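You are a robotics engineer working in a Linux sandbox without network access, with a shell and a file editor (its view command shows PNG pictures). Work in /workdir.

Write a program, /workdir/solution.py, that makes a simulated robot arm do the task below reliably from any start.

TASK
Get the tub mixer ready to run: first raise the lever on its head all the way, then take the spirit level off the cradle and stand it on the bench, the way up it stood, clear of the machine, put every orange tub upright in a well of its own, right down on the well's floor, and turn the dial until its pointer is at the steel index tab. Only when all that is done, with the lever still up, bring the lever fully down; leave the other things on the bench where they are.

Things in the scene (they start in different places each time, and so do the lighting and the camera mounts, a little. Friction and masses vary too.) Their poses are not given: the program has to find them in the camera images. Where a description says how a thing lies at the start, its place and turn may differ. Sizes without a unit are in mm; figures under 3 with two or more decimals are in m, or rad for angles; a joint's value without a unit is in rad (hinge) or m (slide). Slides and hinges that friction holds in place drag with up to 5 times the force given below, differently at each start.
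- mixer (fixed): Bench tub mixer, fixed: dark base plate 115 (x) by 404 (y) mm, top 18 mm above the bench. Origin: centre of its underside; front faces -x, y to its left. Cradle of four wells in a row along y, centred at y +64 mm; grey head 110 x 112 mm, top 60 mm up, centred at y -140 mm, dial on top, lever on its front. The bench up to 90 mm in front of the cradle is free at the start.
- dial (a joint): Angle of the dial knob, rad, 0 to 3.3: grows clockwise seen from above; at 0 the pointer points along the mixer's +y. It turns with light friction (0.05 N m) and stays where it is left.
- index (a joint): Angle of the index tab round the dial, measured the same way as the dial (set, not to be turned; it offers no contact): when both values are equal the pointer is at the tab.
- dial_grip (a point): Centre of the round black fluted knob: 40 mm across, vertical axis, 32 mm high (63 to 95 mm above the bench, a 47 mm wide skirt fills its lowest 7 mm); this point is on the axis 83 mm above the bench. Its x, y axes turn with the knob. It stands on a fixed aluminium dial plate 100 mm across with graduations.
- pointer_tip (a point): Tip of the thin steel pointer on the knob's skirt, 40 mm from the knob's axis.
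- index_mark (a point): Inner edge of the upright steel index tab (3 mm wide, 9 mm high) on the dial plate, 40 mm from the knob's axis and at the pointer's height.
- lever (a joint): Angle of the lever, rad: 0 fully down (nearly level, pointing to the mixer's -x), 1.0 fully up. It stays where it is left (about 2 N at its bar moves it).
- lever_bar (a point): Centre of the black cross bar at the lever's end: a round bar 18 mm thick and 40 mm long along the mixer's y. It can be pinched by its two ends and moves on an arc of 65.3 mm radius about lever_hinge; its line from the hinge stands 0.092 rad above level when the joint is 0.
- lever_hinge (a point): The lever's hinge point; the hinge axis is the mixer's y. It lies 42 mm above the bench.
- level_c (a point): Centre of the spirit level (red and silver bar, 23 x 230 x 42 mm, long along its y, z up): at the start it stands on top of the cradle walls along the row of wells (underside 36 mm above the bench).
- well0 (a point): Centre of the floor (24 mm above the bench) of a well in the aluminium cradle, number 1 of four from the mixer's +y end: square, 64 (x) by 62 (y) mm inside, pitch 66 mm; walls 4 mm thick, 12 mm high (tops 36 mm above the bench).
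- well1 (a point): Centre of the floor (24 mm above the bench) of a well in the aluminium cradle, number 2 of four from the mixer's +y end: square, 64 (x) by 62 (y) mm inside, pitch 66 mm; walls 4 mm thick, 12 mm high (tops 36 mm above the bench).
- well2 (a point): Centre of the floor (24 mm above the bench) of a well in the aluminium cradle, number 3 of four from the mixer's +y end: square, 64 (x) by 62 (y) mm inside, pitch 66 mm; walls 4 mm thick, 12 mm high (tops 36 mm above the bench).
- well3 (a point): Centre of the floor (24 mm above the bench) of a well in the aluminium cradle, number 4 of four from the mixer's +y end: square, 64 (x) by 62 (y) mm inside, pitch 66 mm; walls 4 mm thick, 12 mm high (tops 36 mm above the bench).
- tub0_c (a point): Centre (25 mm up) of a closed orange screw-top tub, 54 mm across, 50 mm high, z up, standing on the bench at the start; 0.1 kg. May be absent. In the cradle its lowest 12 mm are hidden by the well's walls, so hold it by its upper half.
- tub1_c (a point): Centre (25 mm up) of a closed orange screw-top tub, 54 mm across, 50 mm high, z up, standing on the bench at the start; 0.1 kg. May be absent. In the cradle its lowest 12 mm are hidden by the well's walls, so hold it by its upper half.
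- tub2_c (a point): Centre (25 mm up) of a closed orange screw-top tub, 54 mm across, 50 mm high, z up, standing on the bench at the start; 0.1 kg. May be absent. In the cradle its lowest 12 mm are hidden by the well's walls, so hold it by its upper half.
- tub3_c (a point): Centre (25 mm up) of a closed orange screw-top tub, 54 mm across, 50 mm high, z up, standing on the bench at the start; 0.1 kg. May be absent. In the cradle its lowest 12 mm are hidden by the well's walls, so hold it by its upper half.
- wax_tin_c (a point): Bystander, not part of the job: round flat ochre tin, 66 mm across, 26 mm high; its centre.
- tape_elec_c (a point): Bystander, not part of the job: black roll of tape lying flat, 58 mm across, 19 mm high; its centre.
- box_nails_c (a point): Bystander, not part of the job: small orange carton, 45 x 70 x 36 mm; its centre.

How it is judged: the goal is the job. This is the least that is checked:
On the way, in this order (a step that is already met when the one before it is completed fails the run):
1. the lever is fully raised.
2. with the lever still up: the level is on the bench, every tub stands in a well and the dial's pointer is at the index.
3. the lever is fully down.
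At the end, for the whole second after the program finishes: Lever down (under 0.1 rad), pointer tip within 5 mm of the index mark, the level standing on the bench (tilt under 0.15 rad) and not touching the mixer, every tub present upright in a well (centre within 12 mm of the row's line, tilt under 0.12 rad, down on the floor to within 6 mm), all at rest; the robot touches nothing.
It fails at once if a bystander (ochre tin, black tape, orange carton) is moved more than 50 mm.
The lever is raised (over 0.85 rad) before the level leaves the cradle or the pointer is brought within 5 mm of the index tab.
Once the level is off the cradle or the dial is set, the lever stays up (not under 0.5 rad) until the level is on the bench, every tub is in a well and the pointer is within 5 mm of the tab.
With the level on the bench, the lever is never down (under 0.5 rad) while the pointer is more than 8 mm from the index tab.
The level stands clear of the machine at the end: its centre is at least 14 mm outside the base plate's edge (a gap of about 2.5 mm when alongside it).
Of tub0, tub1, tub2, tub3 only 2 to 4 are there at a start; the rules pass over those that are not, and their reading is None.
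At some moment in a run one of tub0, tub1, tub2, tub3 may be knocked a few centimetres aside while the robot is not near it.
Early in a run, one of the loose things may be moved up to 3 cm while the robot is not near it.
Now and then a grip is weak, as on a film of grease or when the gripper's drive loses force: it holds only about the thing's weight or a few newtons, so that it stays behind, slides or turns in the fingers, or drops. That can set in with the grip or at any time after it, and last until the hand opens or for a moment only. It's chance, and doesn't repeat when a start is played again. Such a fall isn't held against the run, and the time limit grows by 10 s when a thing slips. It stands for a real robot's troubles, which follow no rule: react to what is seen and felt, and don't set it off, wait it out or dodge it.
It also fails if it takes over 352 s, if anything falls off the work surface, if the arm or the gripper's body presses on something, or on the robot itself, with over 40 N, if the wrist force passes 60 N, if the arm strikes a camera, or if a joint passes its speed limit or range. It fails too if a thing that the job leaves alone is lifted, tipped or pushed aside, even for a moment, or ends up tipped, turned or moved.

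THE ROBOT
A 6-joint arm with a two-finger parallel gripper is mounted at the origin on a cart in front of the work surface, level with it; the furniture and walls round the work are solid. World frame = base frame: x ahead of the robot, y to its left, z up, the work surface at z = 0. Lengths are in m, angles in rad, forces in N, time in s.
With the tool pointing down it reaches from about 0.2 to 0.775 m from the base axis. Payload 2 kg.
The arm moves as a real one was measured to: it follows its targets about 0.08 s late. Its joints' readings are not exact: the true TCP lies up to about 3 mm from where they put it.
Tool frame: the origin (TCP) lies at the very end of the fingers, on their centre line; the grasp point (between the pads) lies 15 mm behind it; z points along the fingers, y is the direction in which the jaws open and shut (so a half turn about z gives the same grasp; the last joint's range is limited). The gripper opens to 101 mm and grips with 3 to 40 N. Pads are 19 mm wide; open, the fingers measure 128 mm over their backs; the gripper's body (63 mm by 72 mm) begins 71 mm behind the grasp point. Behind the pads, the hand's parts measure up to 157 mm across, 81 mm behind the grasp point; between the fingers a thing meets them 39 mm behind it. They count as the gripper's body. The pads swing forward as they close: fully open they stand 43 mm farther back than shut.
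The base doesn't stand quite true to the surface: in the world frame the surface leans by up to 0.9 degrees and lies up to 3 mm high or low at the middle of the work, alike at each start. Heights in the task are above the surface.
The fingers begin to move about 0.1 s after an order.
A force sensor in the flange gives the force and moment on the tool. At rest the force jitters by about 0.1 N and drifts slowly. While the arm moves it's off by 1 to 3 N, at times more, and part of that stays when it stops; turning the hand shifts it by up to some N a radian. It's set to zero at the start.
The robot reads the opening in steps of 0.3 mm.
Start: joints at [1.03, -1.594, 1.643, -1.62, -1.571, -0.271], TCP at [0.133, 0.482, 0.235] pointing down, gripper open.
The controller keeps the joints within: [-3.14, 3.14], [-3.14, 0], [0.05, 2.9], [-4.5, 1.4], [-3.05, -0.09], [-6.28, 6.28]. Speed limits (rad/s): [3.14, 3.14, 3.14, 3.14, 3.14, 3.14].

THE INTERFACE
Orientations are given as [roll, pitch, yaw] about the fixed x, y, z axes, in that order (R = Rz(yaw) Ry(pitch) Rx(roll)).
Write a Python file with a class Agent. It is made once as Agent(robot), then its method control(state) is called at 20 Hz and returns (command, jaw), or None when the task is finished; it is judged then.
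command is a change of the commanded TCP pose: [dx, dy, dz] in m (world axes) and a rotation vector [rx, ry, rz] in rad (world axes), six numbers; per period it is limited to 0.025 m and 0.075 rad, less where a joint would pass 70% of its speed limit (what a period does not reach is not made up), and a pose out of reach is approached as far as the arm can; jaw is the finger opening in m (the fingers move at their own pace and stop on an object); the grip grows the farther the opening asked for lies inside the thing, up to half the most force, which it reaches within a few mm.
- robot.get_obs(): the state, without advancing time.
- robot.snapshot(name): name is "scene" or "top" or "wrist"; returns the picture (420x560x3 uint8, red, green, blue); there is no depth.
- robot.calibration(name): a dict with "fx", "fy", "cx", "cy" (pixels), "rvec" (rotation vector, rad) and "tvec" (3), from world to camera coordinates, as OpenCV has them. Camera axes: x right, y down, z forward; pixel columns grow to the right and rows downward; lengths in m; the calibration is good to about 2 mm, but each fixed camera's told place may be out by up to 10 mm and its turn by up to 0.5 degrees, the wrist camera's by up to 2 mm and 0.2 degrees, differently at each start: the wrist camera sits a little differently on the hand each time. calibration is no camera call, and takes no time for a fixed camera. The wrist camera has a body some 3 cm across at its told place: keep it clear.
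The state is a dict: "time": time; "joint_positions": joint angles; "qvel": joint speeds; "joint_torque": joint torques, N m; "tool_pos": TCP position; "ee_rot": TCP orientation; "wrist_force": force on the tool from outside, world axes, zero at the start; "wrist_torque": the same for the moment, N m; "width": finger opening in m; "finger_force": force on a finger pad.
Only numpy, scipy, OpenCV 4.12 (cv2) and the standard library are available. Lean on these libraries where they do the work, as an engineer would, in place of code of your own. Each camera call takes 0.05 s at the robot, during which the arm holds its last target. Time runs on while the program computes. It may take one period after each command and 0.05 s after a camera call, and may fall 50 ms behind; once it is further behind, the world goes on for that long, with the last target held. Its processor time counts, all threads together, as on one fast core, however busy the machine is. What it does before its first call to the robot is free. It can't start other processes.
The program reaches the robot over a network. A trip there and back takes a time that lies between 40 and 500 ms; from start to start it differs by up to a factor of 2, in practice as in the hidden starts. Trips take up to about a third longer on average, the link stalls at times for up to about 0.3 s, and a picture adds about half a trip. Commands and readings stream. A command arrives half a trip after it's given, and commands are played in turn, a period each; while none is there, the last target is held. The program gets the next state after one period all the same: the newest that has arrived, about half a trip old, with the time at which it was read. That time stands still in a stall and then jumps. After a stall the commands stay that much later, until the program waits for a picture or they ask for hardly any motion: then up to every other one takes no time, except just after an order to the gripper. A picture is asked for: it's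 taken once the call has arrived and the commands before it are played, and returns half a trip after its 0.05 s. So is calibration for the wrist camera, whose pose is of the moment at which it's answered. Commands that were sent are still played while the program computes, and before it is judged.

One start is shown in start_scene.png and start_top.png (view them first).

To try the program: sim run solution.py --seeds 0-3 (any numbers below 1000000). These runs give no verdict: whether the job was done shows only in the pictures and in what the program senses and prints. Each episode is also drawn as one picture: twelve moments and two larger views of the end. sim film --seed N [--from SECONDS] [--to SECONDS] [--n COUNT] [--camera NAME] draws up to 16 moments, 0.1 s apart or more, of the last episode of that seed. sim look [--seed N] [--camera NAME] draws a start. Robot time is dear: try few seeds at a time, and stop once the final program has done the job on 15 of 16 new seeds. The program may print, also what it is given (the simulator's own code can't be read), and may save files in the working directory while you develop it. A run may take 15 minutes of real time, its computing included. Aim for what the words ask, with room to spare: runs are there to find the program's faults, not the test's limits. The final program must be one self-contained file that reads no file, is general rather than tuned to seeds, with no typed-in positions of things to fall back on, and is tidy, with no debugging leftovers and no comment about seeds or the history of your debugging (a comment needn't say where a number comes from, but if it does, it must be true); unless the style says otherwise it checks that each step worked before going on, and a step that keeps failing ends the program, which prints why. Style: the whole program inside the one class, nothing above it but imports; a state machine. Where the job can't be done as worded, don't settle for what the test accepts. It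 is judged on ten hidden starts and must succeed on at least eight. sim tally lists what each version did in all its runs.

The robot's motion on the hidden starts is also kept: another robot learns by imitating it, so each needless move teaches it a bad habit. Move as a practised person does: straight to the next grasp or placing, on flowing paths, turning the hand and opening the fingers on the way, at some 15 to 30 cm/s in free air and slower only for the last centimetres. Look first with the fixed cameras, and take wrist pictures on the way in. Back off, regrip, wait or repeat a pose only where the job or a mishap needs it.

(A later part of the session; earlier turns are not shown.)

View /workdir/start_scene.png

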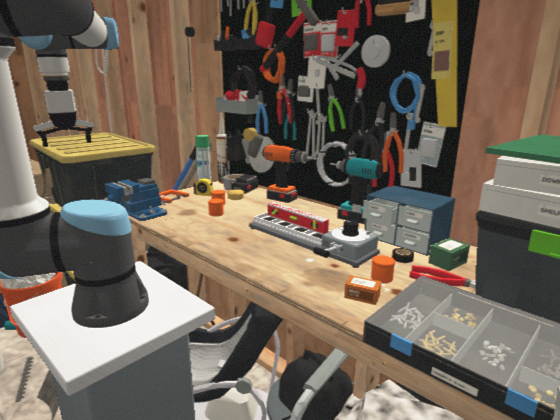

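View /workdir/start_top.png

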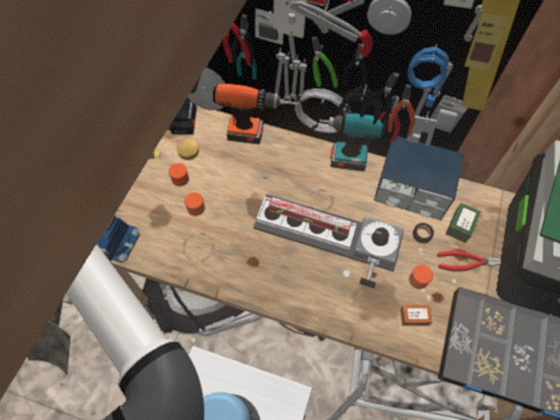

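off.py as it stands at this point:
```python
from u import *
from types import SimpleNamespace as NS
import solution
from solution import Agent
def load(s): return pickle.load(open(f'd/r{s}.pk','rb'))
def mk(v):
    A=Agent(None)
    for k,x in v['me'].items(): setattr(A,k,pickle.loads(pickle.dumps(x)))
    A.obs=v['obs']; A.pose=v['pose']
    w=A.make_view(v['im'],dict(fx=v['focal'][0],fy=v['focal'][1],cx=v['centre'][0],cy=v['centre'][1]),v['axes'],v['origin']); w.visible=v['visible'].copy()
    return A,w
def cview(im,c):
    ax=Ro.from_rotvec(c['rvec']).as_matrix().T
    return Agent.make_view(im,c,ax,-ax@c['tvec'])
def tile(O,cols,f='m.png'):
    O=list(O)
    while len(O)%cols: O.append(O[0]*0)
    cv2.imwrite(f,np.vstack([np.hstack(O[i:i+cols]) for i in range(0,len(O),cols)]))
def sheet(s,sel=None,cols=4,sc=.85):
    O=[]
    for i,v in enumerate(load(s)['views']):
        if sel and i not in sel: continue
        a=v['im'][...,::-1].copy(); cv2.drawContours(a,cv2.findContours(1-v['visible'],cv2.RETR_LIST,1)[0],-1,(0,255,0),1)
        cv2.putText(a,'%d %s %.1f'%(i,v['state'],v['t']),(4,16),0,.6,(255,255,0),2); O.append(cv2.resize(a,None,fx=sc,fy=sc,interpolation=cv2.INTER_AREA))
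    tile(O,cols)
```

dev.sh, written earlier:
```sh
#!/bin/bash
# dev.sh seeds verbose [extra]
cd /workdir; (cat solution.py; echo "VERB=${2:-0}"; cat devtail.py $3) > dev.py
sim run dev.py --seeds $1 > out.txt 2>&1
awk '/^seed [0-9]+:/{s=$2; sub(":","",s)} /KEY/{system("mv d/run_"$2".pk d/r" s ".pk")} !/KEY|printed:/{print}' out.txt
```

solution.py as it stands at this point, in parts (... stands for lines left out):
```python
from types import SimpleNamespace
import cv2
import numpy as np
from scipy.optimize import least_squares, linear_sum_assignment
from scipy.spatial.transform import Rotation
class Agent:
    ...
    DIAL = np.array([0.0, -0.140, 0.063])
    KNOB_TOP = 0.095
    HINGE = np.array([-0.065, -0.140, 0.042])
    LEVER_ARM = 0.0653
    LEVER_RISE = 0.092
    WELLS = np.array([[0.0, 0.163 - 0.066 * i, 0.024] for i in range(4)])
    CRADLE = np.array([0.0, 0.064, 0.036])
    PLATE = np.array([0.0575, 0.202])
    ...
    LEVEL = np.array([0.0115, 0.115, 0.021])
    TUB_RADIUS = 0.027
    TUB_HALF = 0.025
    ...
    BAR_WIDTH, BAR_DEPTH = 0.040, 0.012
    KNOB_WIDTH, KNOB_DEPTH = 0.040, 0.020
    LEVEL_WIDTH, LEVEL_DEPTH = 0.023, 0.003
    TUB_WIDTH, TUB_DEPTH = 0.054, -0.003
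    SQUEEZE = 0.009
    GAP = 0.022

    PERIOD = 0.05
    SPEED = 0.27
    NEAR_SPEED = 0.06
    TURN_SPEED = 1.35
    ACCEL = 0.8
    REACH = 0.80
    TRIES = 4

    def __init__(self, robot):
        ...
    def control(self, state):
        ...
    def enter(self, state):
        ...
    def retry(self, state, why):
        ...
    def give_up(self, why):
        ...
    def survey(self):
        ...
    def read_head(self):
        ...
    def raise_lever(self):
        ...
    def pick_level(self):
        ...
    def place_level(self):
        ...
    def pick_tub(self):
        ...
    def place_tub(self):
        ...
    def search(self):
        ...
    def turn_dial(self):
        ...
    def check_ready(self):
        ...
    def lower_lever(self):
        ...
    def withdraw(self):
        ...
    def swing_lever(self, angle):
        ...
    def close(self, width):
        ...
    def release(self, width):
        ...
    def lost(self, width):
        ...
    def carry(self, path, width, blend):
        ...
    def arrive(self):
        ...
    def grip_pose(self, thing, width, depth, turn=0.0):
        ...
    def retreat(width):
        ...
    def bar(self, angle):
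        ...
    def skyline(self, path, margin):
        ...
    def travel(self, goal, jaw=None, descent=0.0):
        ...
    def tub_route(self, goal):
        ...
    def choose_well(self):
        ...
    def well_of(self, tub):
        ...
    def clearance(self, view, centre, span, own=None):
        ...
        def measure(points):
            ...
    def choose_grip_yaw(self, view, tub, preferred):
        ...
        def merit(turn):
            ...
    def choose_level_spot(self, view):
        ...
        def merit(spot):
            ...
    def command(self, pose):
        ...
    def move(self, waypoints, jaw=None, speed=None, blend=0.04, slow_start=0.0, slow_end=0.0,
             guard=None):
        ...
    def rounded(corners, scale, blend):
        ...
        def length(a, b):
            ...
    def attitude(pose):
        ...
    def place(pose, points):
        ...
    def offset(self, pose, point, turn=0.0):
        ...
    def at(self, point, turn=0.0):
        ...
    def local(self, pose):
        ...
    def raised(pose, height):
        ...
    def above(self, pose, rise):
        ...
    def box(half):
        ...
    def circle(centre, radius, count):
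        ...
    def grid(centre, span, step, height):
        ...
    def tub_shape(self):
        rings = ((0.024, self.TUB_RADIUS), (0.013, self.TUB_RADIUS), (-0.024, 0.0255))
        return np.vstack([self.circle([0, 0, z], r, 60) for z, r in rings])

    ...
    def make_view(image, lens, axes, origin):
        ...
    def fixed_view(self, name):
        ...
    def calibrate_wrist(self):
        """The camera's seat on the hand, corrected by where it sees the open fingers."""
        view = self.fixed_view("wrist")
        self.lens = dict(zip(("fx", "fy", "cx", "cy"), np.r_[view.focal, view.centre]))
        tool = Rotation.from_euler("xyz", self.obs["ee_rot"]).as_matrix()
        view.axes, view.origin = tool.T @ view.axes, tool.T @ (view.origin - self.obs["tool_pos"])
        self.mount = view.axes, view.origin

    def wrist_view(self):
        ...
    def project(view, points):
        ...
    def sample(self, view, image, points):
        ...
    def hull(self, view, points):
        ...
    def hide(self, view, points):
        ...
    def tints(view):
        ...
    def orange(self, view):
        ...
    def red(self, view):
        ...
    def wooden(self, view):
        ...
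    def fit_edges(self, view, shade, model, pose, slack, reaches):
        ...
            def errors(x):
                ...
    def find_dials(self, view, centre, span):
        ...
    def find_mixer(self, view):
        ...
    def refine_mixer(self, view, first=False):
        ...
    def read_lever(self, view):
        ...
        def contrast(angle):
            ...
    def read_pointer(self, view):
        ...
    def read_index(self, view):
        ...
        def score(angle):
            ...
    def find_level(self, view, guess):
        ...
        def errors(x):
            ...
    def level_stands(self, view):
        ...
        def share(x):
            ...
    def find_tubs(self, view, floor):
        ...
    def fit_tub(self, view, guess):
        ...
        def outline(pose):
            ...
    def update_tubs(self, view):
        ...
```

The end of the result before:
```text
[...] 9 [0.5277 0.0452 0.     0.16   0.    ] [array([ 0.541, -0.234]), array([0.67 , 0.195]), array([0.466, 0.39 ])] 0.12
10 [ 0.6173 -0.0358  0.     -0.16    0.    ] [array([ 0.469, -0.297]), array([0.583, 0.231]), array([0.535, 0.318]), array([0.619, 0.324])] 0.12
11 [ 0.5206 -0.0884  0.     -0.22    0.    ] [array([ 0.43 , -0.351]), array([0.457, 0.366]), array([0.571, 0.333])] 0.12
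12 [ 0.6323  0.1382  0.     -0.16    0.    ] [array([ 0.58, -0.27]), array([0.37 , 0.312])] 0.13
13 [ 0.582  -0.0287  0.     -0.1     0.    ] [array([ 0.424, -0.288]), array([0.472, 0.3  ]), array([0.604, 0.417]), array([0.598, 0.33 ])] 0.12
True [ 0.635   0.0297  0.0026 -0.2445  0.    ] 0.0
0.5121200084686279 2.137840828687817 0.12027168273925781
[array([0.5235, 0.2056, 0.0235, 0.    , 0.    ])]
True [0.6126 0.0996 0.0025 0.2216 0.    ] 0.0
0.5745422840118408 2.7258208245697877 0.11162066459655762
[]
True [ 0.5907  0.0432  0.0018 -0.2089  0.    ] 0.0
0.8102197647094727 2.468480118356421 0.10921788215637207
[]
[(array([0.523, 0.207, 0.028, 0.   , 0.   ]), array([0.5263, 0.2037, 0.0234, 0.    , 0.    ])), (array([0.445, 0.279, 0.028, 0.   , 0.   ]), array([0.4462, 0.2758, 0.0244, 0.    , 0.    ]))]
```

```bash
cd /workdir; cat > t2.py <<'E'
from off import *
import glob
from scipy.optimize import least_squares
A=Agent(None)
R=[]
for s in range(14):
    n,im,c,o=pickle.load(open(f'd/fix{s}.pk','rb'))[2]; v=cview(im,c)
    T=Ro.from_euler('xyz',o['ee_rot']).as_matrix(); v.axes,v.origin=T.T@v.axes,T.T@(v.origin-o['tool_pos'])
    P=[];D=[]
    for sd in(-1,1):
        P+=[np.linspace([.0075,sd*.055,-.043],[.0075,sd*.061,-.043],12)];D+=[np.tile([0,-1,0],(12,1))]
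        P+=[np.linspace([-sd*.0075*0+.0075,sd*.0504,-.0445],[.0075,sd*.0504,-.0445],1)][:0]
    # inner edges
    P+=[np.linspace([.0075,-.0504,-.044],[.0075,-.0504,-.049],12)];D+=[np.tile([0,0,1],(12,1))]
    P+=[np.linspace([.006,.0504,-.043],[-.006,.0504,-.043],12)];D+=[np.tile([-1,0,0],(12,1))]
    P=np.vstack(P);D=np.vstack(D).astype(float)
    p,m=A.fit_edges(v,np.minimum(v.grey,120),lambda _:(P,D),np.zeros(5),[.003,.003,.003,0,0],(9,4,3)); print(s,p*1e3,m); R.append(p)
    if s<4:
        a=cv2.resize(im[260:340,130:520,::-1],None,fx=4,fy=4,interpolation=cv2.INTER_CUBIC)
        for q in A.project(v,A.place(p,P)): cv2.circle(a,tuple(np.int32((q-(130,260)+.5)*4)),1,(0,0,255),-1)
        O=[a] if s==0 else O+[a]
print(np.mean(R,0)*1e3,np.std(R,0)*1e3); tile(O,1)
O=[]
for f in sorted(glob.glob('d/w_*.pk')):
    L,m=pickle.load(open(f,'rb')); A.mixer=np.r_[m[:2],0,m[2],0]; v=cview(*L[4][1:3]); v.visible[240:]=0
    c,_=A.find_dials(v,A.at(A.DIAL)[:2],.09)[0]; A.mixer[:2]+=c-A.at(A.DIAL)[:2]
    A.refine_mixer(v,True); A.dial=A.read_pointer(v); ix=A.read_index(v)
    c=A.project(v,A.at(A.DIAL)[:3]).astype(int)-[100,100]; c=c.clip(0)
    a=cv2.resize(L[4][1][c[1]:c[1]+150,c[0]:c[0]+200,::-1],None,fx=3.3,fy=3.3,interpolation=cv2.INTER_CUBIC)
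    for an,pts in((ix,A.box(np.array([0.0015, 0.0045, 0.0045])) + [0, 0.0445, 0.0045]),(A.dial,[[0,.04,.003],[0,.03,.003]])):
      for q in A.project(v,A.place(A.at(A.DIAL,-an),pts)): cv2.circle(a,tuple(np.int32((q-c+.5)*3.3)),1,(0,0,255),-1)
    O.append(a)
L=pickle.load(open('d/probe.pk','rb')); v=cview(*L[3][1:3]); t=A.find_tubs(v,.003)[0]; t=A.fit_tub(v,t)
c=A.project(v,t[:3]).astype(int)-[100,75]
a=cv2.resize(L[3][1][c[1]:c[1]+150,c[0]:c[0]+200,::-1],None,fx=3.3,fy=3.3,interpolation=cv2.INTER_CUBIC)
for q in A.project(v,A.place(t,A.tub_shape())): cv2.circle(a,tuple(np.int32((q-c+.5)*3.3)),1,(255,0,0),-1)
tile(O+[a],2,'m2.png')
# tub shape from several views
V=[cview(*L[i][1:3]) for i in (7,9,19)]
for dr in (-.0005,0,.0005):
  for rb in (.0245,.0255,.0265):
    A.tub_shape=lambda: np.vstack([A.circle([0,0,z],r,60) for z,r in ((.024,.027+dr),(.013,.027+dr),(-.024,rb))])
    print(dr,rb,[A.fit_tub(v,t)[:3] for v in (cview(*L[3][1:3]),V[1]) for t in A.find_tubs(v,.003)])
E
python3 t2.py
```

View /workdir/m.png

View /workdir/m2.png

```text
0 [ 0.3444  0.9985 -0.4688  0.      0.    ] 0.8541666666666666
1 [ 0.3691 -0.7546  0.1906  0.      0.    ] 0.875
2 [-0.2003  0.8528  0.2616  0.      0.    ] 0.8958333333333334
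3 [ 1.4076  0.4621 -0.6023  0.      0.    ] 0.8541666666666666
4 [1.307  0.6793 2.2035 0.     0.    ] 0.8125
5 [2.1329 1.223  1.7749 0.     0.    ] 0.875
6 [ 1.1206  1.2829 -0.7499  0.      0.    ] 0.875
7 [ 1.2497  0.0299 -0.0859  0.      0.    ] 0.8958333333333334
8 [ 0.5278 -0.0002 -0.0165  0.      0.    ] 0.8958333333333334
9 [1.0988 1.4266 0.0068 0.     0.    ] 0.8958333333333334
10 [-0.1511 -0.7445  1.2441  0.      0.    ] 0.8958333333333334
11 [-0.2519  1.0932  0.4943  0.      0.    ] 0.8958333333333334
12 [ 1.6063  0.5877 -0.3055  0.      0.    ] 0.8541666666666666
13 [ 1.3959  1.5073 -0.6589  0.      0.    ] 0.8541666666666666
[0.854  0.6174 0.2348 0.     0.    ] [0.7191 0.7159 0.8787 0.     0.    ]
-0.0005 0.0245 [array([0.5243, 0.2068, 0.0302]), array([0.4458, 0.2776, 0.0317]), array([ 0.5516, -0.2355,  0.0281])]
-0.0005 0.0255 [array([0.5255, 0.2048, 0.0267]), array([0.4461, 0.2765, 0.0284]), array([ 0.5531, -0.2382,  0.0246])]
-0.0005 0.0265 [array([0.5271, 0.2023, 0.0221]), array([0.4463, 0.275 , 0.0242]), array([ 0.5549, -0.2415,  0.0203])]
0 0.0245 [array([0.5248, 0.2058, 0.0274]), array([0.4459, 0.277 , 0.0277]), array([ 0.5523, -0.2368,  0.0256])]
0 0.0255 [array([0.5263, 0.2037, 0.0234]), array([0.4462, 0.2758, 0.0244]), array([ 0.5539, -0.2396,  0.0219])]
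0 0.0265 [array([0.5277, 0.2016, 0.0195]), array([0.4465, 0.2746, 0.021 ]), array([ 0.5556, -0.2428,  0.0178])]
0.0005 0.0245 [array([0.5254, 0.2049, 0.0246]), array([0.446 , 0.2765, 0.0241]), array([ 0.5531, -0.2382,  0.023 ])]
0.0005 0.0255 [array([0.5269, 0.2028, 0.0206]), array([0.4463, 0.2753, 0.0205]), array([ 0.5547, -0.2411,  0.0192])]
0.0005 0.0265 [array([0.5284, 0.2005, 0.0164]), array([0.4466, 0.274 , 0.0169]), array([ 0.5564, -0.2441,  0.0153])]
```

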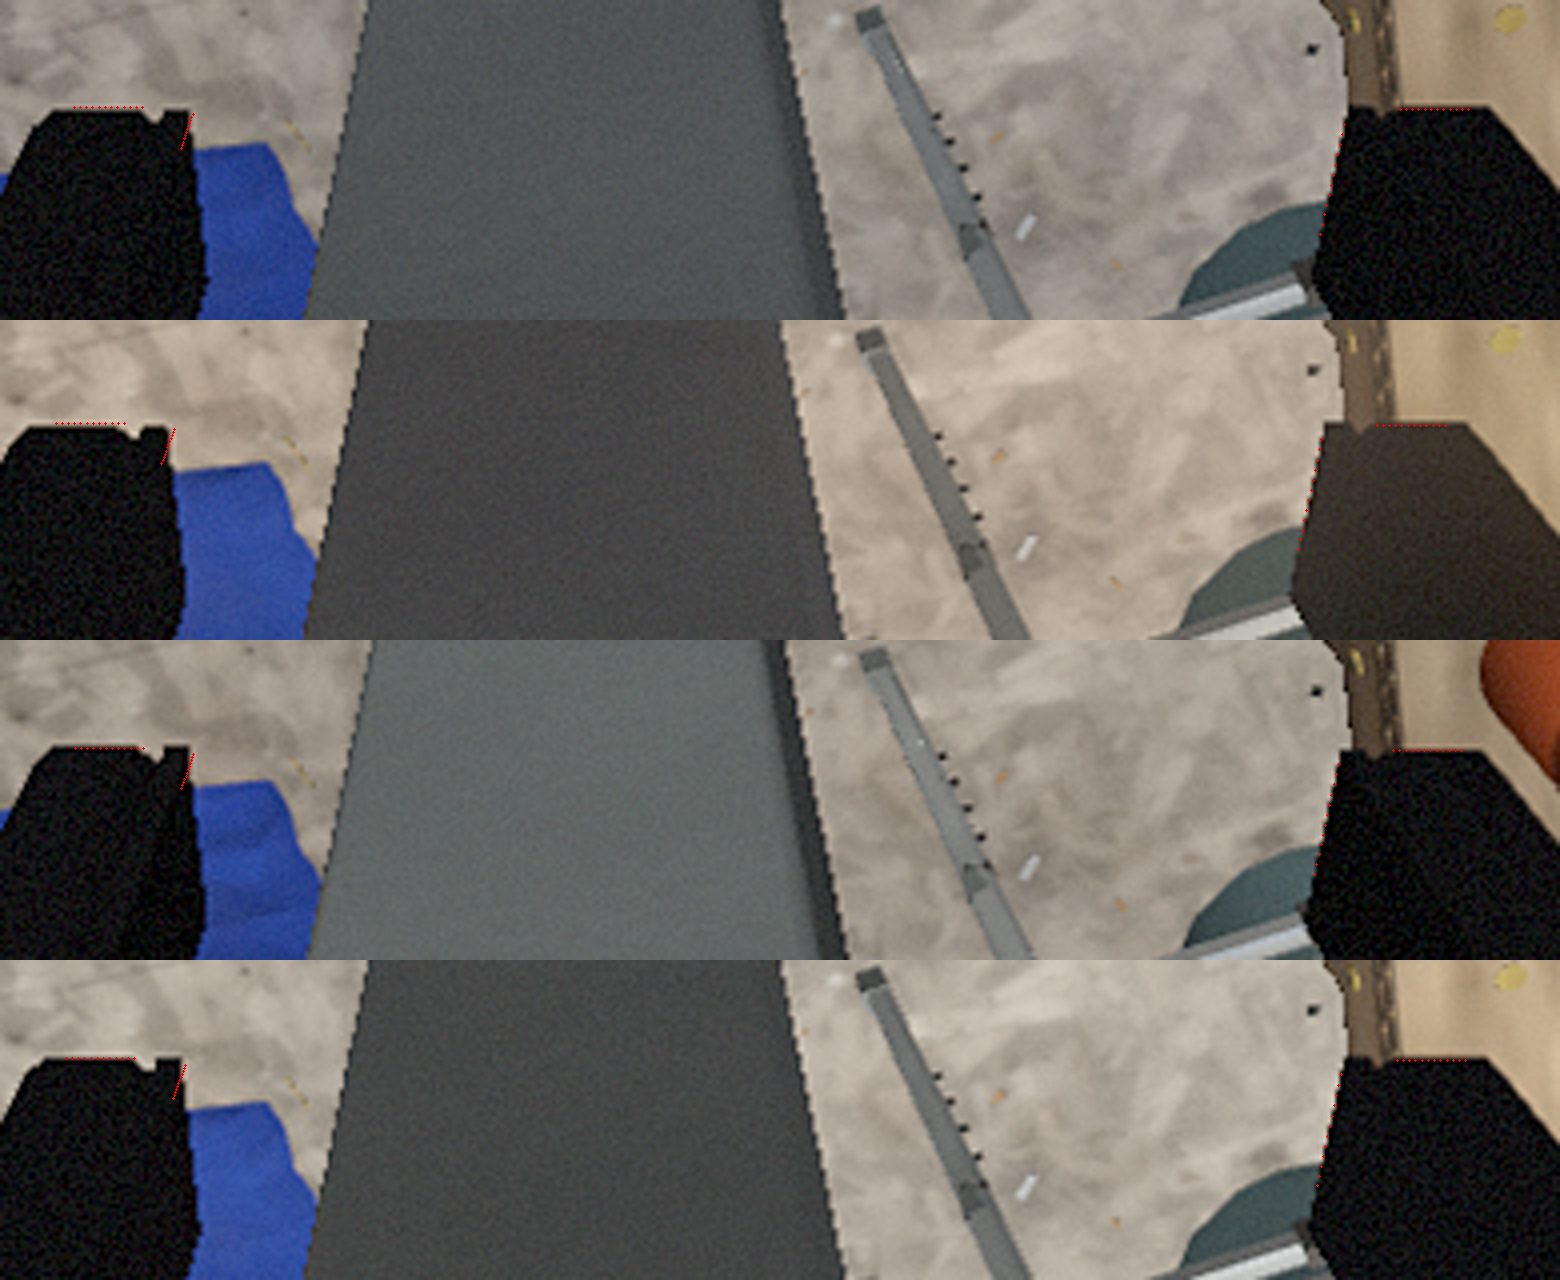

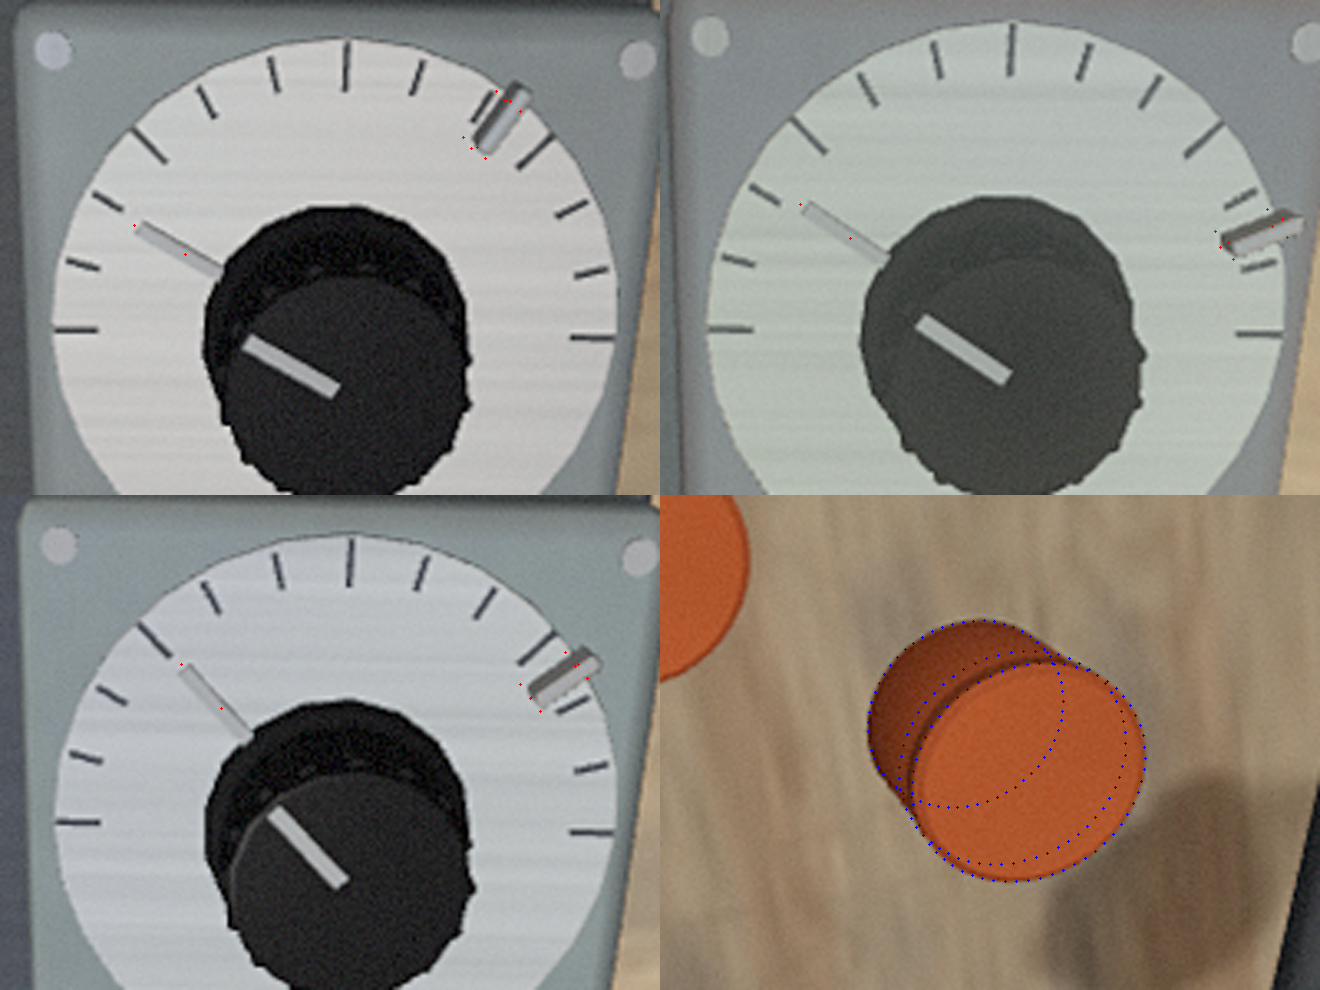

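```bash
cd /workdir; python3 - <<'E'
s=open('solution.py').read()
s=s.replace('''        self.mount = view.axes, view.origin
''','''        x, y, z = self.OPEN_TIP
        points, directions = [], []
        for side in (-1, 1):
            points.append(np.linspace([x, side * (y + 0.004), z], [x, side * (y + 0.010), z], 12))
            points.append(np.linspace([x - 0.002, side * y, z], [x - 0.011, side * y, z], 12))
            directions += [np.tile([0, -1, 0], (12, 1)), np.tile([-side, 0, 0], (12, 1))]
        edges = np.vstack(points), np.vstack(directions)
        shift, match = self.fit_edges(view, np.minimum(view.grey, 120), lambda _: edges, np.zeros(5),
                                      [0.002, 0.002, 0.002, 0, 0], (9, 4, 3))
        self.mount = view.axes, view.origin - (shift[:3] if match > 0.6 else 0)
''')
s=s.replace('''    PERIOD = 0.05
''','''    # A fully open finger's inner corner on the camera's side, in the tool frame.
    OPEN_TIP = (0.0083, 0.0504, -0.043)

    PERIOD = 0.05
''')
s=s.replace("((0.024, self.TUB_RADIUS), (0.013, self.TUB_RADIUS), (-0.024, 0.0255))","((0.024, 0.0267), (0.016, 0.0267), (-0.024, 0.0247))")
open('solution.py','w').write(s)
E
cat > t3.py <<'E'
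from off import *
R=[]
for s in range(14):
    n,im,c,o=pickle.load(open(f'd/fix{s}.pk','rb'))[2]
    A=Agent(NS(snapshot=lambda n:im,calibration=lambda n:c)); A.obs=o; A.calibrate_wrist(); R.append(A.mount[1]-[0.0962,-0.0152,-0.1733])
R=np.array(R)*1e3; print(R,R.mean(0))
E
python3 t3.py; ./dev.sh 0 1
```

```text
[[ 0.0326 -0.6137  1.317 ]
 [-0.1294  1.336   1.0806]
 [ 0.333  -0.3558  0.7428]
 [-1.1959 -0.073   1.4751]
 [-1.3159 -0.0268 -0.9192]
 [-2.275  -0.538  -0.3174]
 [-1.2199 -0.6332  2.0809]
 [-1.1005  0.5109  1.2128]
 [-0.5679  0.5871  1.2623]
 [-1.0209 -0.8662  1.1595]
 [ 0.2257  1.2489 -0.1285]
 [ 0.4811 -0.6827  0.3652]
 [-1.7804  0.1333  1.7734]
 [-1.1573 -1.1008  1.4999]] [-0.7636 -0.0767  0.9003]
seed 0: ran (54.84 s, 0.32 s of it while the program computed)
  peaks (forces smoothed over 0.04 s; joint_speed as a share of its limit): {'wrist_N': 21.63, 'joint_speed': 0.42}
    0.00 > survey
    0.00   fit [-0.      0.0006 -0.0013  0.      0.    ] 1.0 moved [-0.0491  0.5923 -1.2962  0.      0.    ]
    0.53 > read_head
    4.95   fit [ 0.6353  0.0302  0.0015 -0.2441  0.    ] 0.8201 moved [ 4.0002 -0.7482  1.5292 -4.0506  0.    ]
    4.95   read_lever 0.0
    4.95   read_pointer 0.5148
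    4.95   read_index 2.1362
    4.95 > raise_lever
    8.67   read_lever 1.0
    8.67 > pick_level
    10.64   find_level [ 0.6576  0.1017  0.0564 -0.2187  0.    ]
    10.64   fit [ 6.350e-01  2.950e-02  6.000e-04 -2.443e-01  0.000e+00] 0.9779 moved [-0.2375 -0.7658 -0.8902 -0.2981  0.    ]
    13.14 > place_level
    15.78   level_stands True
    15.78 > pick_tub
    15.78   choose_grip_yaw 1.3264
    17.49   fit [0.5248 0.2065 0.0277 0.     0.    ] 0.9375 moved [-1.1755 -0.5322  2.1053  0.      0.    ]
    17.49   fit [0.4461 0.277  0.0279 0.     0.    ] 0.9844 moved [-1.9428 -2.0488  2.2186  0.      0.    ]
    17.49   choose_grip_yaw 2.7264
    20.00 > place_tub
    20.00   choose_well 2
    24.40   fit [0.6432 0.0584 0.0509 1.3264 0.    ] 0.8846 moved [ 0.6106 -1.1491  1.2298  0.      0.    ]
    24.40 > pick_tub
    24.40   choose_grip_yaw 1.3264
    26.73   fit [0.4458 0.2774 0.028  0.     0.    ] 1.0 moved [ 0.7722 -1.6121  2.3306  0.      0.    ]
    26.73   choose_grip_yaw 1.3264
    28.67 > place_tub
    28.67   choose_well 1
    32.77   fit [0.6592 0.1233 0.0505 1.3264 0.    ] 0.9057 moved [ 0.7198 -0.2587  0.8902  0.      0.    ]
    32.77 > pick_tub
    32.77   choose_grip_yaw 1.3264
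    35.16   fit [0.5298 0.4122 0.0284 0.     0.    ] 0.9688 moved [ 0.8403 -1.8094  2.7223  0.      0.    ]
    35.16   choose_grip_yaw 1.3264
    36.82 > place_tub
    36.82   choose_well 0
    40.91   fit [0.6752 0.1873 0.0506 1.3264 0.    ] 0.8868 moved [ 0.768  -0.3209  0.9255  0.      0.    ]
    40.91 > pick_tub
    40.91   choose_grip_yaw 1.8264
    44.11   fit [ 0.552  -0.2355  0.028   0.      0.    ] 0.9844 moved [ 1.9732 -1.4534  2.3697  0.      0.    ]
    44.11   choose_grip_yaw 2.1264
    45.89 > place_tub
    45.89   choose_well 3
    50.58   fit [ 0.6273 -0.0051  0.0511  1.3264  0.    ] 0.6981 moved [ 0.7724 -0.6258  1.4757  0.      0.    ]
    a tub is not down in its well; trying again
    50.58 > search
    Stopped, job not done: search
    52.15 > withdraw
    53.30 > done
seed 0 drawn, picture: /workdir/pics/film_39_0.png
1 run
```

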